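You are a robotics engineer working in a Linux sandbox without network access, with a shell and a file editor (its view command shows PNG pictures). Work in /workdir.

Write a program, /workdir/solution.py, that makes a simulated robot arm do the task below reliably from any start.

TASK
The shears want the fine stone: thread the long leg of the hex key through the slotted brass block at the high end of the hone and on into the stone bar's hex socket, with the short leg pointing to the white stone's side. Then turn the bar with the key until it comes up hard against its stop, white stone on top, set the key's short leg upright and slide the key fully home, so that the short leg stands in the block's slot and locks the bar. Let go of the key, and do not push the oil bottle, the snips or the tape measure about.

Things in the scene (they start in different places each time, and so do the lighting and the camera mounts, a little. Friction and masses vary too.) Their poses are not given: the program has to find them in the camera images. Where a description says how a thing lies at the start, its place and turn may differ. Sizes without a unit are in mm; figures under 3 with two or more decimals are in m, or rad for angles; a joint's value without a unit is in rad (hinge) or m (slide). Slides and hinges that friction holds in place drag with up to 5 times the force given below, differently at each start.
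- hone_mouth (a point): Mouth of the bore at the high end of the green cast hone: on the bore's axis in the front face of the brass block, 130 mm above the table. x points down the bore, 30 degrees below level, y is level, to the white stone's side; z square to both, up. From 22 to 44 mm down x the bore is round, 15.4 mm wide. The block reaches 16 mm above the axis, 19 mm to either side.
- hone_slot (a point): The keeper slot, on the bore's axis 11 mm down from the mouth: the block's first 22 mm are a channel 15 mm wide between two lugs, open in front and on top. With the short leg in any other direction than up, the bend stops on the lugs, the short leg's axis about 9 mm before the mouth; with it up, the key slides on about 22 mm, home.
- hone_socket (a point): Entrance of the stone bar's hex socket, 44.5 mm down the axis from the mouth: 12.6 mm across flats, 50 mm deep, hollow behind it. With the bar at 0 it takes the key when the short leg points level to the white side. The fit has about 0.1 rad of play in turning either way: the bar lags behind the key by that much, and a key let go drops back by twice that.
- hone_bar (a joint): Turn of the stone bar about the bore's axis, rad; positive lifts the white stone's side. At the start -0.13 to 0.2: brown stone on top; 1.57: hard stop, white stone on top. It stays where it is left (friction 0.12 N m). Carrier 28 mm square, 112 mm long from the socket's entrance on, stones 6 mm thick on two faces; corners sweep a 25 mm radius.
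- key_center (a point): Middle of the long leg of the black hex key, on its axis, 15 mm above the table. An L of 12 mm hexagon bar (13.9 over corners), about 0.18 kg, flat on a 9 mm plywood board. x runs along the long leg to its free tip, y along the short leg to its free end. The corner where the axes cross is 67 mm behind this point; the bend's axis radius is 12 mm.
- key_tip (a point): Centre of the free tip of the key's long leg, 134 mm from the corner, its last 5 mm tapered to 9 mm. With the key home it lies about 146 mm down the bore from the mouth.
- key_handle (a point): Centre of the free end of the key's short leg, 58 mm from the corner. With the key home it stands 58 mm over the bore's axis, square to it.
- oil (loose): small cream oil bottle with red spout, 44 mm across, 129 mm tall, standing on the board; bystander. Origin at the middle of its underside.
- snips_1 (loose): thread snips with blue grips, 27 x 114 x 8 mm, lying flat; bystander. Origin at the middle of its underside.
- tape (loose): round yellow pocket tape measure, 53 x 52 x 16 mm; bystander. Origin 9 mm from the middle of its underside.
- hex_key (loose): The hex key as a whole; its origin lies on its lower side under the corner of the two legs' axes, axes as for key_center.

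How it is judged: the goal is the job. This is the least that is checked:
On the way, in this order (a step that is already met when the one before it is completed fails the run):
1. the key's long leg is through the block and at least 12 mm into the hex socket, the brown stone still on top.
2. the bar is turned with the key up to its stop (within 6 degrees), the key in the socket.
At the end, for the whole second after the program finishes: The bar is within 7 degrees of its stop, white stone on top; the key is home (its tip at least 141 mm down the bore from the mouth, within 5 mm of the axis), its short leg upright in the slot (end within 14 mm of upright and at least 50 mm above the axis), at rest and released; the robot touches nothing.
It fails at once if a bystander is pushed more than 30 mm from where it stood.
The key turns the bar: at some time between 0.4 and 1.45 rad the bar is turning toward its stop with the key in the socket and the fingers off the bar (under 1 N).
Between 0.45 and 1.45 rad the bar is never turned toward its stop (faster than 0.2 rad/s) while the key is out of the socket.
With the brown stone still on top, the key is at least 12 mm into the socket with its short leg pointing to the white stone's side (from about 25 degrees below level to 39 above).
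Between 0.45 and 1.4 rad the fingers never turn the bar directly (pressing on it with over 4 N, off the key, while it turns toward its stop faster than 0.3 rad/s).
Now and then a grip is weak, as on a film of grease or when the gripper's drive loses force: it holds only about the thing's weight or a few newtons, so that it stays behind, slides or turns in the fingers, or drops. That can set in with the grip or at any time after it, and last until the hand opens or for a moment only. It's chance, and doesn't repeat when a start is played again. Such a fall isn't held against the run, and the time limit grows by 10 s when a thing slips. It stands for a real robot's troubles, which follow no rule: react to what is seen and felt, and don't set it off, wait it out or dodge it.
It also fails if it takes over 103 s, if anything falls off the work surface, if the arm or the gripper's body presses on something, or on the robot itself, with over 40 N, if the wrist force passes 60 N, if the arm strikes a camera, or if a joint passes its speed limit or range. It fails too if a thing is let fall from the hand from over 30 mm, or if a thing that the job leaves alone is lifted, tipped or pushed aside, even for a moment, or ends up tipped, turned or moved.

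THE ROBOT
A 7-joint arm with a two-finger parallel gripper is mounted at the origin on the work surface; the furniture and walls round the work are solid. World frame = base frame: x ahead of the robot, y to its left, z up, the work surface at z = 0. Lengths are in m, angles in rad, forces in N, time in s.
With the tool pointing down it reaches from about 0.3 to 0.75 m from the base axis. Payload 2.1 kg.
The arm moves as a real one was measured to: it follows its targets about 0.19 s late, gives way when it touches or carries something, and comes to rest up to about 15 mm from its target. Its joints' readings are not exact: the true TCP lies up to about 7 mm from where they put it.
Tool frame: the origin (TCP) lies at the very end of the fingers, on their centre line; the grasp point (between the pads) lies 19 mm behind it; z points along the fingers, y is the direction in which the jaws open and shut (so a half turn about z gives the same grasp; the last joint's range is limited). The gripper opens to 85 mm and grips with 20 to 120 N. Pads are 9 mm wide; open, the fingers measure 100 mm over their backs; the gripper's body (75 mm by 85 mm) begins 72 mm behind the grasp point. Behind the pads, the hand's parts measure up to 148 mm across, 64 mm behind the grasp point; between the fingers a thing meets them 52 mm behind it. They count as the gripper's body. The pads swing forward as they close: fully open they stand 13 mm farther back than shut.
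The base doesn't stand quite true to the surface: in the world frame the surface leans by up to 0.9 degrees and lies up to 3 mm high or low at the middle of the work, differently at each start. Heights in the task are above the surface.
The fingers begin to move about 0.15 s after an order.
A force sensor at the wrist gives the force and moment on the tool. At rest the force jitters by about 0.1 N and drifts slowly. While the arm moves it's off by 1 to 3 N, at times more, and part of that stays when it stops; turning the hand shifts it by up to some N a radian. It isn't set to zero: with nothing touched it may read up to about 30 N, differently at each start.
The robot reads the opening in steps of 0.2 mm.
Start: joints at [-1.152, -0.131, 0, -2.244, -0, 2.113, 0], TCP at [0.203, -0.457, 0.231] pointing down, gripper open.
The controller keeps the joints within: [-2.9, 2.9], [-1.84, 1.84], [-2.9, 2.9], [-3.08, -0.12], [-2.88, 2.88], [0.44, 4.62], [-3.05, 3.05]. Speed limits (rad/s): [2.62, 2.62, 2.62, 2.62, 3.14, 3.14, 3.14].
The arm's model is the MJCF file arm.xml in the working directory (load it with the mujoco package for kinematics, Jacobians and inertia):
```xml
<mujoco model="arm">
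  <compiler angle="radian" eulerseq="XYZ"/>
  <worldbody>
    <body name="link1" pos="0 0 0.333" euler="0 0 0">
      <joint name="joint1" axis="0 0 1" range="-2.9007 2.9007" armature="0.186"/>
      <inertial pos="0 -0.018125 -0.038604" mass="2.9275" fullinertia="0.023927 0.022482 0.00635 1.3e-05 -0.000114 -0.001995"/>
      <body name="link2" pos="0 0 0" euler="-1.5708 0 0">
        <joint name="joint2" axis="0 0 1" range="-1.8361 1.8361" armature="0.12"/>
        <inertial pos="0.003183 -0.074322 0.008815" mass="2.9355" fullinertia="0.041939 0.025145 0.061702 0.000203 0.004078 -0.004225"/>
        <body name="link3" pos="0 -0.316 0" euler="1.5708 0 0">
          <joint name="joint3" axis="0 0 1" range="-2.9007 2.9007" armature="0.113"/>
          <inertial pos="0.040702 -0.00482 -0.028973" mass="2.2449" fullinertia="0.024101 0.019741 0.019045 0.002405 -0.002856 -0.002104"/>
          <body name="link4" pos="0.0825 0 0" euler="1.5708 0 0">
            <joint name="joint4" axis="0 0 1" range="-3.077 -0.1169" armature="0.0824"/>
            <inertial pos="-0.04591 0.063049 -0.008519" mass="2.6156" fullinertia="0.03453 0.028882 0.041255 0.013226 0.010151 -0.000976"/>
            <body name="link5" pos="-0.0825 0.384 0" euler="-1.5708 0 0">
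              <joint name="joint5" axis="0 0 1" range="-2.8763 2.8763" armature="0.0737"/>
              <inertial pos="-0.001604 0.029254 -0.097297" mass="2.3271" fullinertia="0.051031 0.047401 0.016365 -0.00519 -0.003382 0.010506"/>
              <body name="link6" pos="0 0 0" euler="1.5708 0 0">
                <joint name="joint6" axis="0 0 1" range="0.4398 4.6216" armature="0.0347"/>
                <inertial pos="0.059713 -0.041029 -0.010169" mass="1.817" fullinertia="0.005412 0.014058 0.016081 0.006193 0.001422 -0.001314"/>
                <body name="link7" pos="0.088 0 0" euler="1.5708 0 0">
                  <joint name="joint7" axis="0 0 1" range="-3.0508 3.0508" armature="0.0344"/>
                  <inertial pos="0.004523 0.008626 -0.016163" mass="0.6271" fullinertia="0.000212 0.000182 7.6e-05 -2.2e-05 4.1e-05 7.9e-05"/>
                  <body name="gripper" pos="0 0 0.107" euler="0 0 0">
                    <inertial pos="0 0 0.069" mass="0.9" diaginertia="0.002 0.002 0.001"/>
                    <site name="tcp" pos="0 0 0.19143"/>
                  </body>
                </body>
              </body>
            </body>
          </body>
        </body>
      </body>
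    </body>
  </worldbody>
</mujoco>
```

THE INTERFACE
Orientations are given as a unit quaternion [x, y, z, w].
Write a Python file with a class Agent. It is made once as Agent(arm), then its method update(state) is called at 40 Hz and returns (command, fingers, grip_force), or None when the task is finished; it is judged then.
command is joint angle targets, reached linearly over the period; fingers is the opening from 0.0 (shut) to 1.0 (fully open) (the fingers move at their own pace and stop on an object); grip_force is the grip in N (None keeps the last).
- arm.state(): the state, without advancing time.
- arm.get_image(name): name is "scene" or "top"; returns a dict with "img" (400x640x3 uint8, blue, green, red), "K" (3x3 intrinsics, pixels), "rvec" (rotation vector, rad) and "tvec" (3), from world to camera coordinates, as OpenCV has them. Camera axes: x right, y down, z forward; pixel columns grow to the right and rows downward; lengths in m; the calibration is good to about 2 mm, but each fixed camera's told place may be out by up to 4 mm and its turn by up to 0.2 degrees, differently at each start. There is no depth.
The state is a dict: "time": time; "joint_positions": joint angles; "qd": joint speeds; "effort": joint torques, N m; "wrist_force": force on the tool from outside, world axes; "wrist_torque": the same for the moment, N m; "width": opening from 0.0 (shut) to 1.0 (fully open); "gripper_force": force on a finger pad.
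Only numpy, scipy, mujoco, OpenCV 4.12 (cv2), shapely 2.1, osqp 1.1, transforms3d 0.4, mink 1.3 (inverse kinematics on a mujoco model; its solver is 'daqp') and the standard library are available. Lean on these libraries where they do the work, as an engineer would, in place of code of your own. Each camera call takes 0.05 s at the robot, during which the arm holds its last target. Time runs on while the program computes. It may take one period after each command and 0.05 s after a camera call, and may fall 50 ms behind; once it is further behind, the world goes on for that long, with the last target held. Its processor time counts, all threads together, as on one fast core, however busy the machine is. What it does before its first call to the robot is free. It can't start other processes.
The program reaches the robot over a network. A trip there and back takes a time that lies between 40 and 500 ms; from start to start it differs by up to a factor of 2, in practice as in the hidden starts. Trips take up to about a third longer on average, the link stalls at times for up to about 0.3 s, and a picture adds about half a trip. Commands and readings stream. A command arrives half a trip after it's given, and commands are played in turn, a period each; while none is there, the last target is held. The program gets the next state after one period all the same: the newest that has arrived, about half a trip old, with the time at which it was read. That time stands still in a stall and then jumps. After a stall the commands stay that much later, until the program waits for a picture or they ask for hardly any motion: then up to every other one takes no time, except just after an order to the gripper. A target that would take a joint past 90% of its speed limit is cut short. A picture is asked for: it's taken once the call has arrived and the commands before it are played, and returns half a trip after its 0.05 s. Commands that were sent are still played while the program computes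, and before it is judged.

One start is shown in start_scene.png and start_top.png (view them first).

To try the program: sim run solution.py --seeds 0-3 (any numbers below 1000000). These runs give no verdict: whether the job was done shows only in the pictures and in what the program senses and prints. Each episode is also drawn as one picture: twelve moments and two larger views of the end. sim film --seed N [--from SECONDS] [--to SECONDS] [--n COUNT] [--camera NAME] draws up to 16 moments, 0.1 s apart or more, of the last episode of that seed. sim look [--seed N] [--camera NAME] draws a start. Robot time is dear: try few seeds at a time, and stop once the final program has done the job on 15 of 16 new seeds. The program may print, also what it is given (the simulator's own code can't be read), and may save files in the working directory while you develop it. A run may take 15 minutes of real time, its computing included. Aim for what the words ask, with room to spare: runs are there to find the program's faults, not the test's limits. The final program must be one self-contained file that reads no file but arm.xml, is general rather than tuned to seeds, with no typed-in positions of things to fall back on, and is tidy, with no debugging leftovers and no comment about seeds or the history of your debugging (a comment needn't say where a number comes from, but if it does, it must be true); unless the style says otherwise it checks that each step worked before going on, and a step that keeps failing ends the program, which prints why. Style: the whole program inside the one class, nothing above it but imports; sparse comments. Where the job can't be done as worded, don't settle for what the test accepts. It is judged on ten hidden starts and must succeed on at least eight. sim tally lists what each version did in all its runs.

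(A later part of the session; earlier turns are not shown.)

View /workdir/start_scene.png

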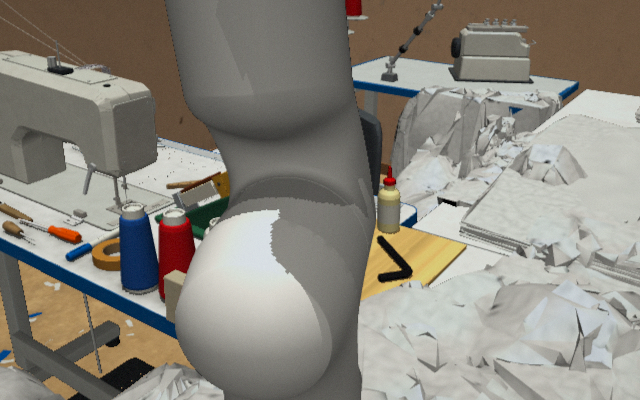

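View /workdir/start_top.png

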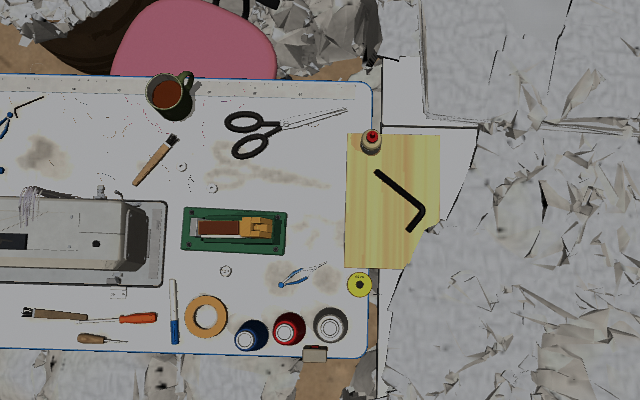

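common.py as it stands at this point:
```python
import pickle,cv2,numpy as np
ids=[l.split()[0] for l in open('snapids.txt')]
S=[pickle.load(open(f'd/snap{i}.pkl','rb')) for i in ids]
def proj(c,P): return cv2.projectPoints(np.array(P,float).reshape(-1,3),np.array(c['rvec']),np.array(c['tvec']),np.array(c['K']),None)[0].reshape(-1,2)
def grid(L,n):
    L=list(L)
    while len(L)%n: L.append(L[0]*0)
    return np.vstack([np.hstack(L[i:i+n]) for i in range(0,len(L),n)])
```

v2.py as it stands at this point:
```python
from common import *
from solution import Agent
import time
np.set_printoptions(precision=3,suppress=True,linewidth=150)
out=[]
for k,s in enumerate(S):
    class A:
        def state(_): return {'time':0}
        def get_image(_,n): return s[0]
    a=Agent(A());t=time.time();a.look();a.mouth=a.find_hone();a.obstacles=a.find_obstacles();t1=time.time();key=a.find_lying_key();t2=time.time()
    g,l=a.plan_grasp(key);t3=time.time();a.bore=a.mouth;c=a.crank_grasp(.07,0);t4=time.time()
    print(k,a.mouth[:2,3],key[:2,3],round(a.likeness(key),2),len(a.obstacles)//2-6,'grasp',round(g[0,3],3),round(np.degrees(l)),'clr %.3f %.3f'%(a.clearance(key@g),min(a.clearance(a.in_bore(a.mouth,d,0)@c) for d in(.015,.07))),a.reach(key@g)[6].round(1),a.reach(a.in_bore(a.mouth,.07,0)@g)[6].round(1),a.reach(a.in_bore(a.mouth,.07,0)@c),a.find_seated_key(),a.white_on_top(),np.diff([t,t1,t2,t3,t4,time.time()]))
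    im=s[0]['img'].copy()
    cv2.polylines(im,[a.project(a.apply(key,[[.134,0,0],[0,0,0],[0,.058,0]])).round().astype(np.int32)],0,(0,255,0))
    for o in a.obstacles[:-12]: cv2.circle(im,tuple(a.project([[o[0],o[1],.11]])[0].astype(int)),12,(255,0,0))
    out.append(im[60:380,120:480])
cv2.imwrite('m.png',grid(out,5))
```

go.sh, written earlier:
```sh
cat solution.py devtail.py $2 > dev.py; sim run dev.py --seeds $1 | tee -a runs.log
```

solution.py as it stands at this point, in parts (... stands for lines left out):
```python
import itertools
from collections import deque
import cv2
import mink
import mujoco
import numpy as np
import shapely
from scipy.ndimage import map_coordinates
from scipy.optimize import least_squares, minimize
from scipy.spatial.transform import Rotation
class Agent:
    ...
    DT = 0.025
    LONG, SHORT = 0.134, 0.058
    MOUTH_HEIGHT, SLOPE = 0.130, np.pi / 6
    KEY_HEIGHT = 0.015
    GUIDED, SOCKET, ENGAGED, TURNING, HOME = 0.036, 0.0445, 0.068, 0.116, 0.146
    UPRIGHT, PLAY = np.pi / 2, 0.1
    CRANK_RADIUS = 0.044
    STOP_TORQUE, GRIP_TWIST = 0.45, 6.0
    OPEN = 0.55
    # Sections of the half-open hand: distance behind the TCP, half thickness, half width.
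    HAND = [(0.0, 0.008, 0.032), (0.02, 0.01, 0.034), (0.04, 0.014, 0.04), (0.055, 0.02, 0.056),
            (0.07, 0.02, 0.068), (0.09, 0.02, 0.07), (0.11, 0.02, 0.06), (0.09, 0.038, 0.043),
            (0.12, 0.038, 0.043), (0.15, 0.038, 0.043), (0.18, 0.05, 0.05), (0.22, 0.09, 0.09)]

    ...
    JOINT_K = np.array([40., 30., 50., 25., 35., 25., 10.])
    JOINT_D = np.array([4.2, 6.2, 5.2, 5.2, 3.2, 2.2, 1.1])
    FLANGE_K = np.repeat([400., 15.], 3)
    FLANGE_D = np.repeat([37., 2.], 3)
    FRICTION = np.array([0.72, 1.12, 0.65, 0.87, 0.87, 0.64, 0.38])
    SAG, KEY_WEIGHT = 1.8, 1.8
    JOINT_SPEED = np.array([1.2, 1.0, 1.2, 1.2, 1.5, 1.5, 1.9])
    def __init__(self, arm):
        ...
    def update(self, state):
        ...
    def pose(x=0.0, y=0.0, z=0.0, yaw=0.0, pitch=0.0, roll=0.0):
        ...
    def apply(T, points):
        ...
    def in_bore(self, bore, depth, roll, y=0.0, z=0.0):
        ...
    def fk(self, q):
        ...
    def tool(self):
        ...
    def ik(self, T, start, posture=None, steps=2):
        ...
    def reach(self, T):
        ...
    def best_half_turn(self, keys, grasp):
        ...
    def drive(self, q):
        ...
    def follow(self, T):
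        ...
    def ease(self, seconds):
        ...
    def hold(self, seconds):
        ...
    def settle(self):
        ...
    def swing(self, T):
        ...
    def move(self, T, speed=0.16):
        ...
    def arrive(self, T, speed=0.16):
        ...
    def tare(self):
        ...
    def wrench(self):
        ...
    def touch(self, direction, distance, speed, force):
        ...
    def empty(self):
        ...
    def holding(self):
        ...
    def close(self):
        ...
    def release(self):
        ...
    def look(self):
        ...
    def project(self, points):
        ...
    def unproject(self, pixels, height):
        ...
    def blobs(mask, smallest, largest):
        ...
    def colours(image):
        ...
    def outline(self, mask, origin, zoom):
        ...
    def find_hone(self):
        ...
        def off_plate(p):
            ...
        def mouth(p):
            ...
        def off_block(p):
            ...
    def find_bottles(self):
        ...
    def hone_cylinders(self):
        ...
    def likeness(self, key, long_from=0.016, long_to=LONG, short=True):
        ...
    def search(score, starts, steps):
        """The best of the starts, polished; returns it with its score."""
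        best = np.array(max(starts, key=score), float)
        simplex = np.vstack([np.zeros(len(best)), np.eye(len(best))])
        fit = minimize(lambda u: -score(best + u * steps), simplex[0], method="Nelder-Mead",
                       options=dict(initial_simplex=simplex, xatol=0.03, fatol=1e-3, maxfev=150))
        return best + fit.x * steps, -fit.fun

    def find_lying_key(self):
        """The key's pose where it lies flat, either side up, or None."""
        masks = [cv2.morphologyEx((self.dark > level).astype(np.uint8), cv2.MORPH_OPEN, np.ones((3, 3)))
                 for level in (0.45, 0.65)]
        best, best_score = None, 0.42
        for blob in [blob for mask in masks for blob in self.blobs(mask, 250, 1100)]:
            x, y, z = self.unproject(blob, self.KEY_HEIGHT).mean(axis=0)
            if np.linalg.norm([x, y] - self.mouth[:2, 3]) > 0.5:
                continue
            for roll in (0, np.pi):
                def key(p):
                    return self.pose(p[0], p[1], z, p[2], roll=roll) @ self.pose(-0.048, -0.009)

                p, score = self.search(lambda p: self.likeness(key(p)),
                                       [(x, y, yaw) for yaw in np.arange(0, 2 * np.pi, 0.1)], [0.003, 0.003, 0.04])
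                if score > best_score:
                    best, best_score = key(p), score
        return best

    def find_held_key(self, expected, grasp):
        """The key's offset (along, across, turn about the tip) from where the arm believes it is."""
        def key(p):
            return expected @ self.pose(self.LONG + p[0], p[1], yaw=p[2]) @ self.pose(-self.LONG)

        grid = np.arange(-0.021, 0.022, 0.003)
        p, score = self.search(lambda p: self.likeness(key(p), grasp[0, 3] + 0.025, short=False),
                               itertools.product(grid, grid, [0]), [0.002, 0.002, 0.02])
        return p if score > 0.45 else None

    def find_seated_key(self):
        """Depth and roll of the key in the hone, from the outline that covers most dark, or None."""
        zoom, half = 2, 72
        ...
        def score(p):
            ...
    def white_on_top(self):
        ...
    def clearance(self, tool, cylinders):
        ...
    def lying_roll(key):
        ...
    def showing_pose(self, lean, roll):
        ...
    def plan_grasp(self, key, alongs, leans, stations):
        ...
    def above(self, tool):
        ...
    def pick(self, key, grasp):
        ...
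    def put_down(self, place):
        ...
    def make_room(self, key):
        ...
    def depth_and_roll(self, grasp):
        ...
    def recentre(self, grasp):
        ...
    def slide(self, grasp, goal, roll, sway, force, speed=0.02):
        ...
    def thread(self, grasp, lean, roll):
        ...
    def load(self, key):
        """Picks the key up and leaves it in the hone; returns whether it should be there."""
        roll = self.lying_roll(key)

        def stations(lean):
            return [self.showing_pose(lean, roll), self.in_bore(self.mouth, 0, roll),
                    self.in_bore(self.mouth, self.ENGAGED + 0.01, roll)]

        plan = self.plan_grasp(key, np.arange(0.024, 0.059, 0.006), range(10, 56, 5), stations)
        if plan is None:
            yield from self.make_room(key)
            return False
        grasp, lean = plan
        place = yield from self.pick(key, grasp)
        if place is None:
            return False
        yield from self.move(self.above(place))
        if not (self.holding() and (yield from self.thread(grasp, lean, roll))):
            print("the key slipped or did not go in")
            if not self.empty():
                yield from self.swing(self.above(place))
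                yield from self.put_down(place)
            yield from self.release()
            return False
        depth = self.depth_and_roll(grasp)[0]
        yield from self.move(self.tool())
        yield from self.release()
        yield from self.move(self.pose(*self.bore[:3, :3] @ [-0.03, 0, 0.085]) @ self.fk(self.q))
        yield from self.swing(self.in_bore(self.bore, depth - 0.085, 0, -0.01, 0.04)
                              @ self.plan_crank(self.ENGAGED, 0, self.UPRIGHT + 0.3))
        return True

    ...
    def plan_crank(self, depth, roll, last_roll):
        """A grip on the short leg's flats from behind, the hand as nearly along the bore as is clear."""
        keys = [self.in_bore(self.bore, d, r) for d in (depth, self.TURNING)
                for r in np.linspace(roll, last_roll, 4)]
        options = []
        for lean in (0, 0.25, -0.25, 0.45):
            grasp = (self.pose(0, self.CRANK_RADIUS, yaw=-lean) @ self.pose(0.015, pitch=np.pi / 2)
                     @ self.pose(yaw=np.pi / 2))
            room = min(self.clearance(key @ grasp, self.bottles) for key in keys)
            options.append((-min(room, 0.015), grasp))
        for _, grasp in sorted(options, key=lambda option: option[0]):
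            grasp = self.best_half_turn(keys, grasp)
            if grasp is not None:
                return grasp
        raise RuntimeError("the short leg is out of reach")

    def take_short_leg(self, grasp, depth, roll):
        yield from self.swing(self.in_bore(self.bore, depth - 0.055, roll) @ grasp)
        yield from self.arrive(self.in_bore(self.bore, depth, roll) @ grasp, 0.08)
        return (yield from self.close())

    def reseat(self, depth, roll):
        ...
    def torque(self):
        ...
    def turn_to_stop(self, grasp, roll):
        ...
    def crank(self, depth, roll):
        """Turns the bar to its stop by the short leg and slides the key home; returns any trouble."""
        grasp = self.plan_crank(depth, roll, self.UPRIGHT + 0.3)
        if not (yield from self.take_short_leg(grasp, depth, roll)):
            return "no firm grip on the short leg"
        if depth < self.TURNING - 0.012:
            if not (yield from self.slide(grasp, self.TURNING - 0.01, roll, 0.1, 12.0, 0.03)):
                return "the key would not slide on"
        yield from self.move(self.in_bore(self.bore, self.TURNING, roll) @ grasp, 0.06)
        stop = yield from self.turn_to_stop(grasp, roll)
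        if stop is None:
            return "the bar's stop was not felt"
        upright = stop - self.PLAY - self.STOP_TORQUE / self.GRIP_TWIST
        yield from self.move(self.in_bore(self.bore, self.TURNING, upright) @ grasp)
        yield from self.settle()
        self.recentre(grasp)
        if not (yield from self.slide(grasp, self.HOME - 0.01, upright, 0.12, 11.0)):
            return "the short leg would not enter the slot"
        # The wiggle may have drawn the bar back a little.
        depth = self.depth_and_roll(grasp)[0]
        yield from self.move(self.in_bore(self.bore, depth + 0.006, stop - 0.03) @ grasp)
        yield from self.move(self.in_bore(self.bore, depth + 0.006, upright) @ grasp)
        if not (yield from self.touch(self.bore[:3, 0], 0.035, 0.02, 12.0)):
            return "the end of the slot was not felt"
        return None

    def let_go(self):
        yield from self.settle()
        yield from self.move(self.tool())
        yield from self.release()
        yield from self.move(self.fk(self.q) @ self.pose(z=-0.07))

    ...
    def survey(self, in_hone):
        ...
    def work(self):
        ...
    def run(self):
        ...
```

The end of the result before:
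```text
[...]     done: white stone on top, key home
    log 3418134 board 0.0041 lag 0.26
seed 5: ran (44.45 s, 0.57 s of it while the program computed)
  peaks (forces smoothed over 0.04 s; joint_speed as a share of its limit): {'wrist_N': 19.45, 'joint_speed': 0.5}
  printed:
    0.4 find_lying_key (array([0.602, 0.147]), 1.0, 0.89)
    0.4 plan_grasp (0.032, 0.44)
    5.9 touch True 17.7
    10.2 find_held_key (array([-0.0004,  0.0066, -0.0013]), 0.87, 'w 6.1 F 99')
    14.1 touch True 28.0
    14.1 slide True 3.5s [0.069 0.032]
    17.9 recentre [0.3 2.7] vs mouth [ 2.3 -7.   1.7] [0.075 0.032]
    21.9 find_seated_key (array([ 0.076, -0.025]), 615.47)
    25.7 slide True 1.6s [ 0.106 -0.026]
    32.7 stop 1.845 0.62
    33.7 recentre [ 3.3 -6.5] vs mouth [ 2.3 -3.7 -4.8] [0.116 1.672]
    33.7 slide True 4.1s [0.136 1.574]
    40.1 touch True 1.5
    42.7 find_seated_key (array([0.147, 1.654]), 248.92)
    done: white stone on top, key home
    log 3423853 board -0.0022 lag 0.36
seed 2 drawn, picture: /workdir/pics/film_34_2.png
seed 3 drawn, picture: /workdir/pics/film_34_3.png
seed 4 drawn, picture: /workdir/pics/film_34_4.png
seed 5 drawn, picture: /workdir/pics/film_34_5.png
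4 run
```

```bash
cd /workdir; python an.py 3 12 45; cp m.png m0.png; python an.py 5 22 42
```

View /workdir/m0.png

View /workdir/m.png

```text
12.0 thread/touch/touch | 13.7 thread/slide/slide/move | 14.1 thread/slide/slide | 17.4 thread/settle | 17.7 thread/settle | 17.8 move | 18.2 release | 18.7 move | 19.6 swing | 21.2 survey | 21.3 c/take_short_leg/swing | 22.5 c/take_short_leg/arrive/move | 23.5 c/take_short_leg/arrive/settle | 23.8 c/take_short_leg/arrive/move | 24.1 c/take_short_leg/arrive/settle | 24.4 c/take_short_leg/close | 25.2 c/take_short_leg/close/release | 25.7 c/take_short_leg/close | 26.5 c/slide/slide/move | 26.9 c/slide/slide | 28.2 c/move | 28.6 let_go/settle | 28.9 let_go/move | 29.2 let_go/release | 29.7 let_go/move | 30.5 survey | 30.6 c/take_short_leg/swing | 31.8 c/take_short_leg/arrive/move | 32.8 c/take_short_leg/arrive/settle | 33.0 c/take_short_leg/arrive/move | 33.4 c/take_short_leg/arrive/settle | 33.6 c/take_short_leg/close | 34.5 c/move | 34.9 c/turn_to_stop/turn_to_stop | 39.5 c/move | 40.1 c/settle | 40.4 c/slide/slide/move | 40.8 c/slide/slide | 42.0 c/move | 43.0 c/touch/touch | 44.0 let_go/settle | 44.3 let_go/settle | 44.3 let_go/move | 44.7 let_go/release | 
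22.0 c/take_short_leg/swing | 22.8 c/take_short_leg/arrive/move | 23.8 c/take_short_leg/arrive/settle | 24.1 c/take_short_leg/arrive/move | 24.4 c/take_short_leg/arrive/settle | 24.8 c/take_short_leg/close | 25.7 c/slide/slide/move | 26.0 c/slide/slide | 27.3 c/move | 27.6 c/turn_to_stop/turn_to_stop | 32.7 c/move | 33.4 c/settle | 33.7 c/slide/slide/move | 33.9 c/slide/slide | 37.8 c/move | 38.9 c/touch/touch | 40.1 let_go/settle | 40.5 let_go/move | 40.9 let_go/release | 41.5 let_go/move |
```

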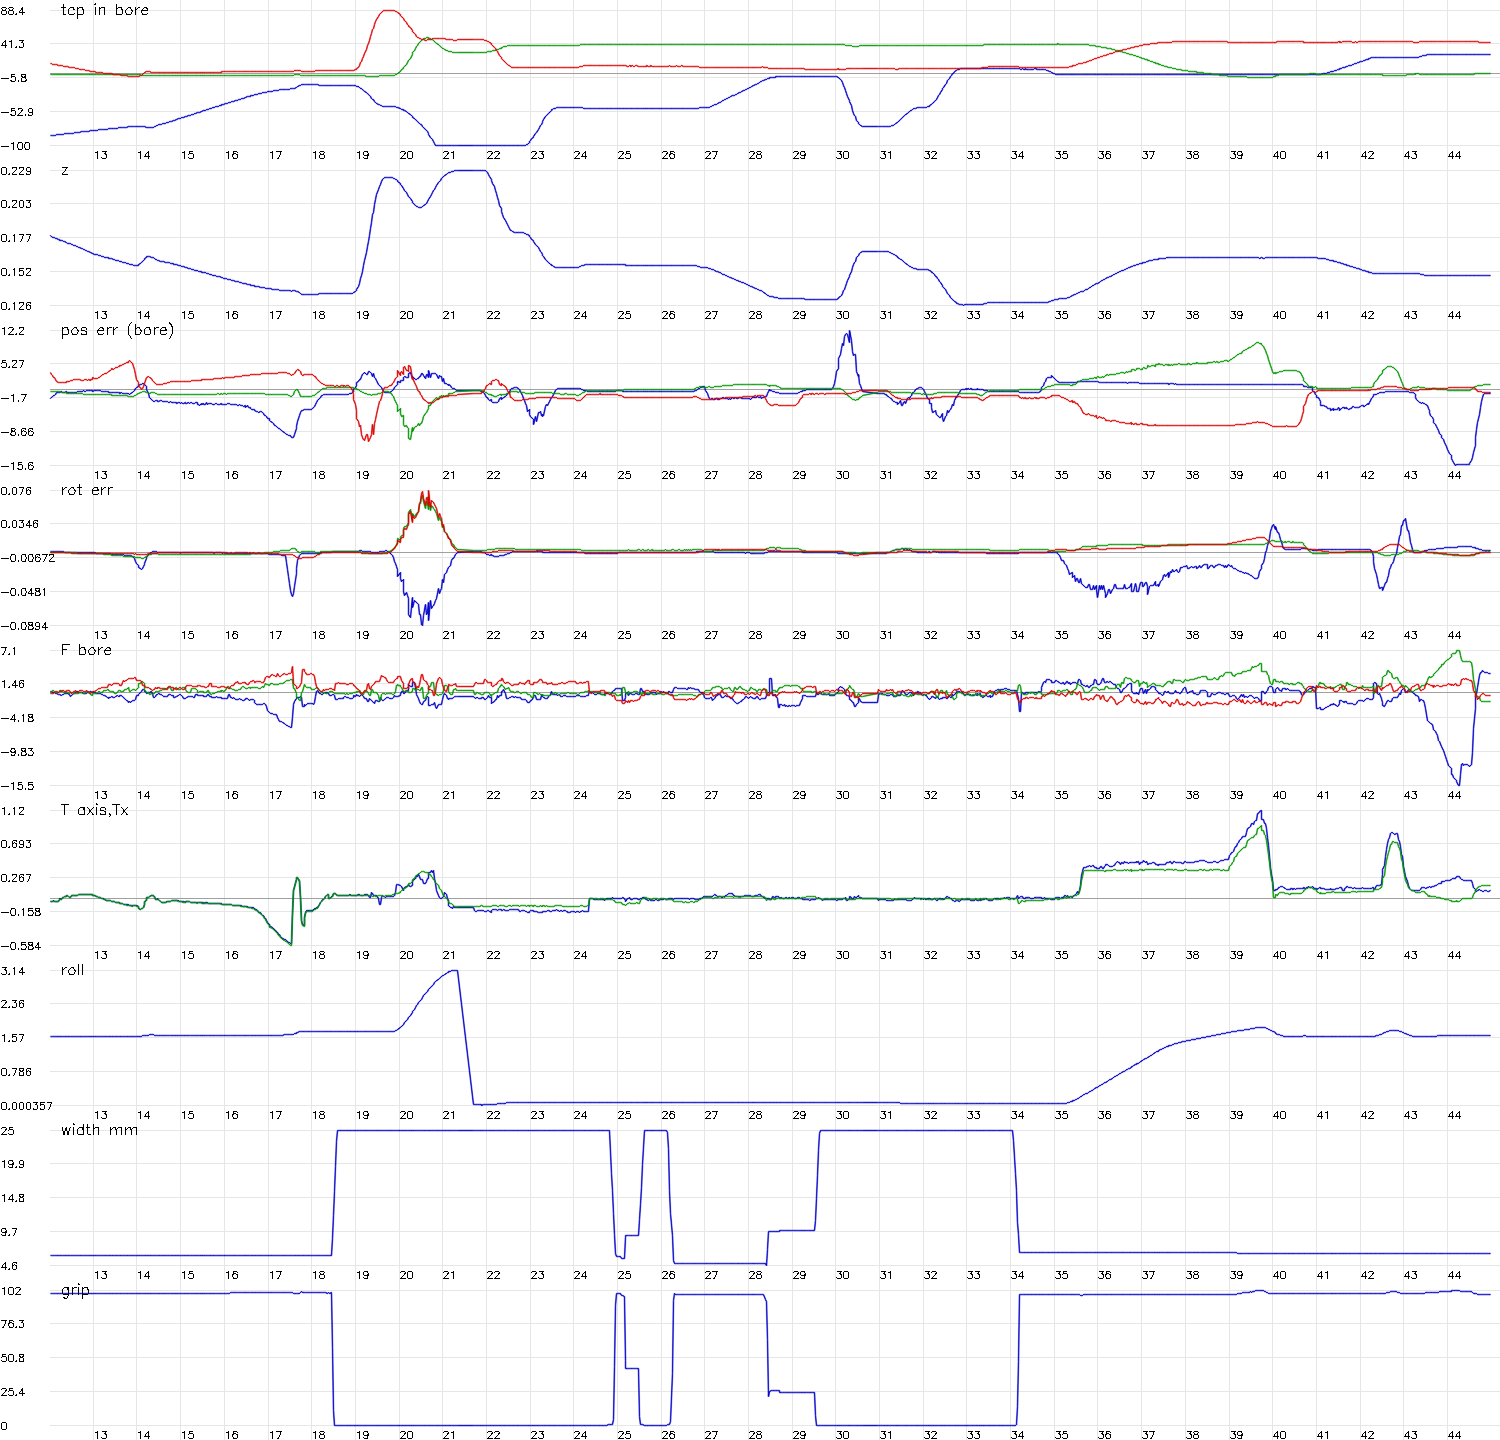

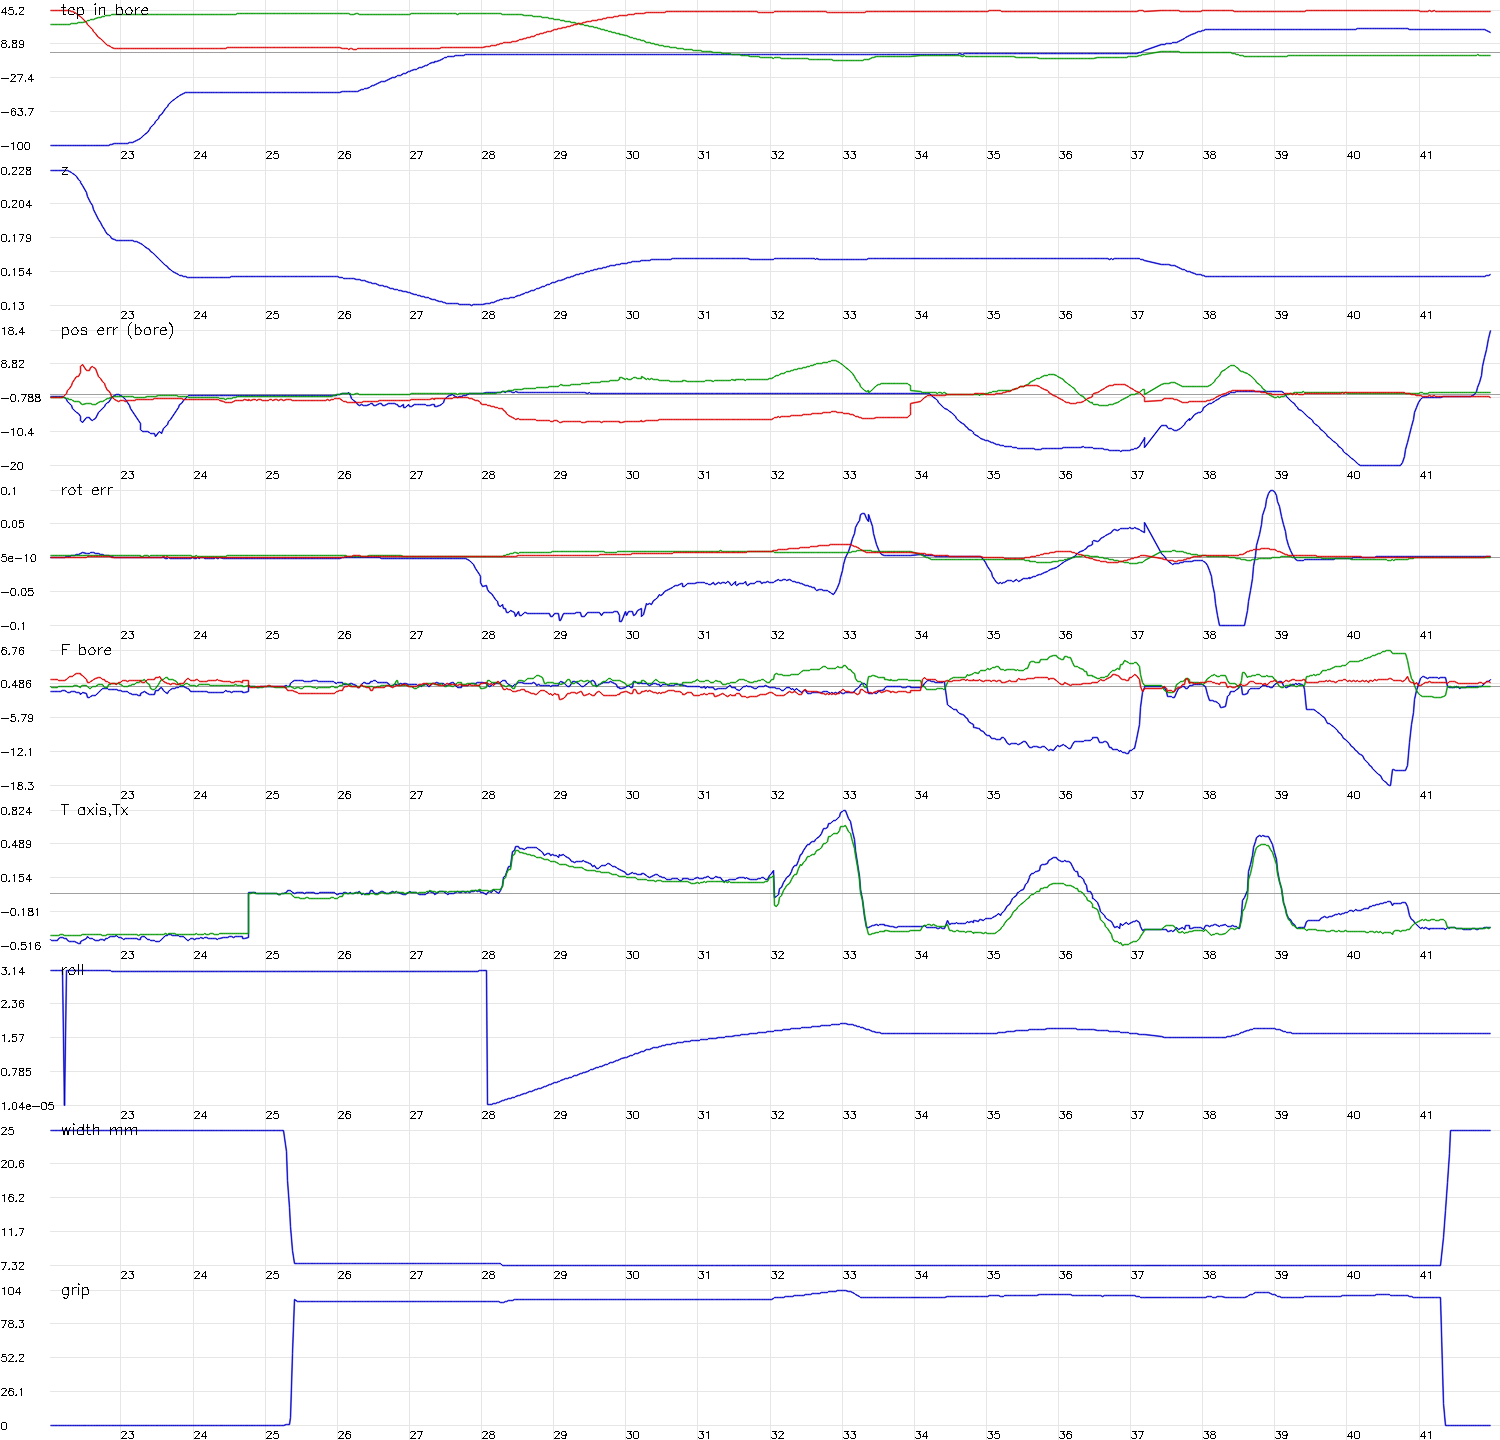

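```bash
cd /workdir; python - <<'E'
s=open('solution.py').read()
a=s.index('    def find_lying_key');b=s.index('    def find_held_key')
s=s[:a]+'''    def find_lying_key(self):
        """The key's pose where it lies flat, either side up, or None."""
        cell, cells, half = 0.004, 200, 27
        x, y = np.meshgrid(*(self.mouth[:2, 3:] + cell * (np.arange(cells) - cells / 2)))
        grid = self.project(np.c_[x.ravel(), y.ravel(), np.full(x.size, self.KEY_HEIGHT)])
        plan = map_coordinates(cv2.blur(self.dark, (2, 2)), grid.T[::-1], order=1).reshape(x.shape)

        def key(p, roll):
            return self.pose(p[0], p[1], self.KEY_HEIGHT, p[2], roll=roll) @ self.pose(-self.LONG / 2)

        found = []
        for roll in (0, np.pi):
            peaks = []
            for yaw in np.arange(0, 2 * np.pi, 0.08):
                spine = self.apply(key((0, 0, yaw), roll), [[0.128, 0, 0], [0, 0, 0], [0, 0.052, 0]])
                spine = np.int32(16 * (spine[:, :2] / cell + half))
                bar, halo = (cv2.polylines(np.zeros((2 * half + 1,) * 2, np.float32), [spine], False, 1, width, 8, 4)
                             for width in (2, 6))
                _, peak, _, at = cv2.minMaxLoc(cv2.filter2D(plan, -1, bar / bar.sum() - halo / halo.sum()))
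                peaks.append((peak, x[at[::-1]], y[at[::-1]], yaw))
            p, score = self.search(lambda p: self.likeness(key(p, roll)),
                                   [peak[1:] for peak in sorted(peaks)[-8:]], [0.003, 0.003, 0.04])
            found.append((score, key(p, roll)))
        score, best = max(found, key=lambda match: match[0])
        return best if score > 0.4 else None

'''+s[b:]
s=s.replace("@ self.pose(0.015, pitch=np.pi / 2)","@ self.pose(0.02, pitch=np.pi / 2)")
s=s.replace("depth - 0.055, roll","depth - 0.06, roll").replace("depth - 0.085, 0,","depth - 0.09, 0,").replace("self.pose(z=-0.07))","self.pose(z=-0.075))")
s=s.replace("STOP_TORQUE, GRIP_TWIST = 0.45, 6.0","STOP_TORQUE, WIND_UP = 0.45, 0.12").replace("self.STOP_TORQUE / self.GRIP_TWIST","self.WIND_UP").replace("upright, 0.12, 11.0","upright, -0.12, 11.0")
open('solution.py','w').write(s)
E
cat > v2.py <<'E'
from common import *
from solution import Agent
import time,glob
np.set_printoptions(precision=3,suppress=True,linewidth=150)
for k,s in enumerate(S):
    class A:
        def state(_): return {'time':0}
        def get_image(_,n): return s[0]
    a=Agent(A());a.look();a.mouth=a.find_hone();t=time.time();key=a.find_lying_key()
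    print(k,key[:2,3],key[2,2].round(),round(a.likeness(key),2),round(time.time()-t,2),a.find_seated_key(),a.find_bottles()[::2,:2].ravel())
E
python v2.py
cat > f_drop.py <<'E'

B2=Agent
class Agent(B2):
    def update(s,st):
        r=super().update(st)
        if r is None: return r
        n=s.L[-1]['n']
        if not hasattr(s,'t0') and WHEN in n: s.t0=st['time']+AFTER
        if hasattr(s,'t0') and s.t0<st['time']<s.t0+.35: return r[0],.35,r[2]
        return r
E
(cat f_drop.py; echo "WHEN,AFTER='thread/touch',0.8") > f1.py; sh go.sh 6-7 f1.py
```

```text
0 [0.55  0.175] 1.0 0.9 0.27 None [0.262 0.419 0.611 0.258]
1 [0.582 0.16 ] 1.0 0.85 0.28 None [0.259 0.418 0.658 0.252]
2 [0.586 0.237] 1.0 0.86 0.27 None [0.263 0.426 0.644 0.267]
3 [0.529 0.138] 1.0 0.89 0.27 None [0.257 0.411 0.542 0.265]
4 [0.499 0.238] 1.0 0.89 0.27 None [0.256 0.417 0.655 0.281]
5 [0.602 0.147] 1.0 0.89 0.28 None [0.258 0.413 0.549 0.227 0.813 0.461]
6 [0.569 0.288] 1.0 0.8 0.27 None [0.262 0.413 0.666 0.273]
7 [0.511 0.291] 1.0 0.92 0.27 None [0.259 0.414 0.652 0.255]
8 [0.477 0.165] 1.0 0.91 0.28 None [0.258 0.416 0.816 0.473 0.635 0.259]
9 [0.612 0.217] 1.0 0.87 0.28 None [0.268 0.418 0.66  0.247]
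10 [0.438 0.201] 1.0 0.84 0.28 None [0.259 0.409 0.66  0.275]
11 [0.588 0.159] 1.0 0.76 0.28 None [0.264 0.419 0.642 0.27 ]
12 [0.548 0.146] 1.0 0.9 0.28 None [0.259 0.419 0.624 0.264]
13 [0.53  0.285] 1.0 0.85 0.28 None [0.263 0.415 0.665 0.279]
14 [0.55  0.258] 1.0 0.88 0.28 None [0.25  0.415 0.655 0.257]
15 [0.509 0.168] 1.0 0.86 0.29 None [0.258 0.414 0.66  0.234]
16 [0.612 0.205] 1.0 0.87 0.28 None [0.259 0.412 0.655 0.277]
17 [0.459 0.268] 1.0 0.84 0.28 None [0.258 0.415 0.649 0.267]
18 [0.46  0.135] 1.0 0.88 0.28 None [0.258 0.42  0.661 0.283]
19 [0.523 0.128] 1.0 0.9 0.28 None [0.259 0.417 0.655 0.272]
20 [0.519 0.21 ] 1.0 0.65 0.27 None [0.64  0.263 0.25  0.383]
21 [0.535 0.184] 1.0 0.81 0.27 None [0.265 0.419 0.644 0.26 ]
22 [0.515 0.178] 1.0 0.92 0.29 None [0.259 0.415 0.625 0.217]
23 [0.509 0.265] 1.0 0.76 0.28 None [0.266 0.422 0.629 0.23 ]
seed 6: stopped at 113.01 s: out of time (113.01 s, 1.55 s of it while the program computed)
  peaks (forces smoothed over 0.04 s; joint_speed as a share of its limit): {'wrist_N': 8.01, 'joint_speed': 0.61}
  printed:
    0.2 find_lying_key (array([0.569, 0.288]), 1.0, 0.8)
    0.2 plan_grasp (0.043, 0.26)
    5.7 touch True 13.1
    10.4 find_held_key (array([-0.0011,  0.0042,  0.0041]), 0.87, 'w 6.1 F 99')
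    15.9 touch False 38.9
    the key slipped or did not go in
    20.6 find_lying_key (array([0.501, 0.331]), -1.0, 0.47)
    20.6 plan_grasp (0.026, 0.35)
    25.8 touch True 19.9
    30.6 find_held_key (array([-0.0284,  0.0188,  0.2276]), 0.63, 'w 7.5 F 101')
    the key slipped or did not go in
    34.7 touch True 17.1
    38.6 find_lying_key (array([0.502, 0.33 ]), -1.0, 0.73)
    38.6 plan_grasp (0.026, 0.35)
    43.3 touch True 18.5
    48.4 find_held_key (array([ 0.0008, -0.0013,  0.0166]), 0.86, 'w 6.3 F 99')
    52.6 touch True 31.6
    52.6 slide False 5.7s [ 0.02  -2.943]
    63.1 touch True 28.0
    63.1 slide True 1.9s [ 0.038 -3.114]
    65.4 recentre [-1.4  4.5] vs mouth [-1.1  1.6  6.8] [ 0.042 -3.114]
    69.5 find_seated_key None
    71.2 find_lying_key (array([0.565, 0.278]), -1.0, 0.77)
    71.2 plan_grasp (0.043, 0.26)
    76.4 touch True 11.7
    81.1 find_held_key (array([-0.0009, -0.0035,  0.0016]), 0.87, 'w 6.1 F 99')
    85.9 touch True 29.9
    85.9 slide True 1.8s [ 0.038 -3.112]
    88.0 recentre [-0.6  1. ] vs mouth [ 1.1 -4.9  2.9] [ 0.042 -3.112]
    93.1 find_seated_key (array([ 0.04 , -2.981]), 611.42)
    102.8 slide True 2.7s [0.078 0.193]
    108.0 find_seated_key (array([0.091, 0.064]), 397.93)
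seed 7: stopped at 103.01 s: out of time (103.01 s, 1.62 s of it while the program computed)
  peaks (forces smoothed over 0.04 s; joint_speed as a share of its limit): {'wrist_N': 7.89, 'joint_speed': 0.61}
  printed:
    0.2 find_lying_key (array([0.511, 0.291]), 1.0, 0.92)
    0.2 plan_grasp (0.044, 0.35)
    5.9 touch True 14.4
    11.1 find_held_key (array([ 0.0017,  0.0045, -0.0029]), 0.71, 'w 6.1 F 99')
    14.9 touch True 16.3
    14.9 slide False 0.4s [0.015 0.009]
    the key slipped or did not go in
    20.1 find_lying_key (array([0.438, 0.322]), -1.0, 0.56)
    20.1 plan_grasp (0.044, 0.35)
    26.0 touch True 21.3
    30.1 find_held_key None
    the key slipped or did not go in
    33.7 touch True 17.2
    37.6 find_lying_key (array([0.439, 0.321]), -1.0, 0.56)
    37.6 plan_grasp (0.044, 0.35)
    41.8 touch True 21.3
    46.1 find_held_key (array([-0.0476,  0.0013, -0.0263]), 0.56, 'w 9.4 F 96')
    51.6 touch False 43.8
    the key slipped or did not go in
    56.9 touch True 17.2
    60.9 find_lying_key (array([0.438, 0.318]), -1.0, 0.55)
    60.9 plan_grasp (0.044, 0.35)
    65.2 touch True 21.4
    69.5 find_held_key (array([-0.0437,  0.0029,  0.0641]), 0.76, 'w 9.2 F 97')
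    75.0 touch False 43.7
    the key slipped or did not go in
    80.3 touch True 17.3
    84.2 find_lying_key (array([0.438, 0.318]), -1.0, 0.54)
    84.2 plan_grasp (0.044, 0.35)
    88.5 touch True 21.4
    92.7 find_held_key (array([-0.0433,  0.0034,  0.0737]), 0.78, 'w 9.2 F 97')
    98.2 touch False 43.7
    the key slipped or did not go in
seed 6 drawn, picture: /workdir/pics/film_36_6.png
seed 7 drawn, picture: /workdir/pics/film_36_7.png
2 run
```

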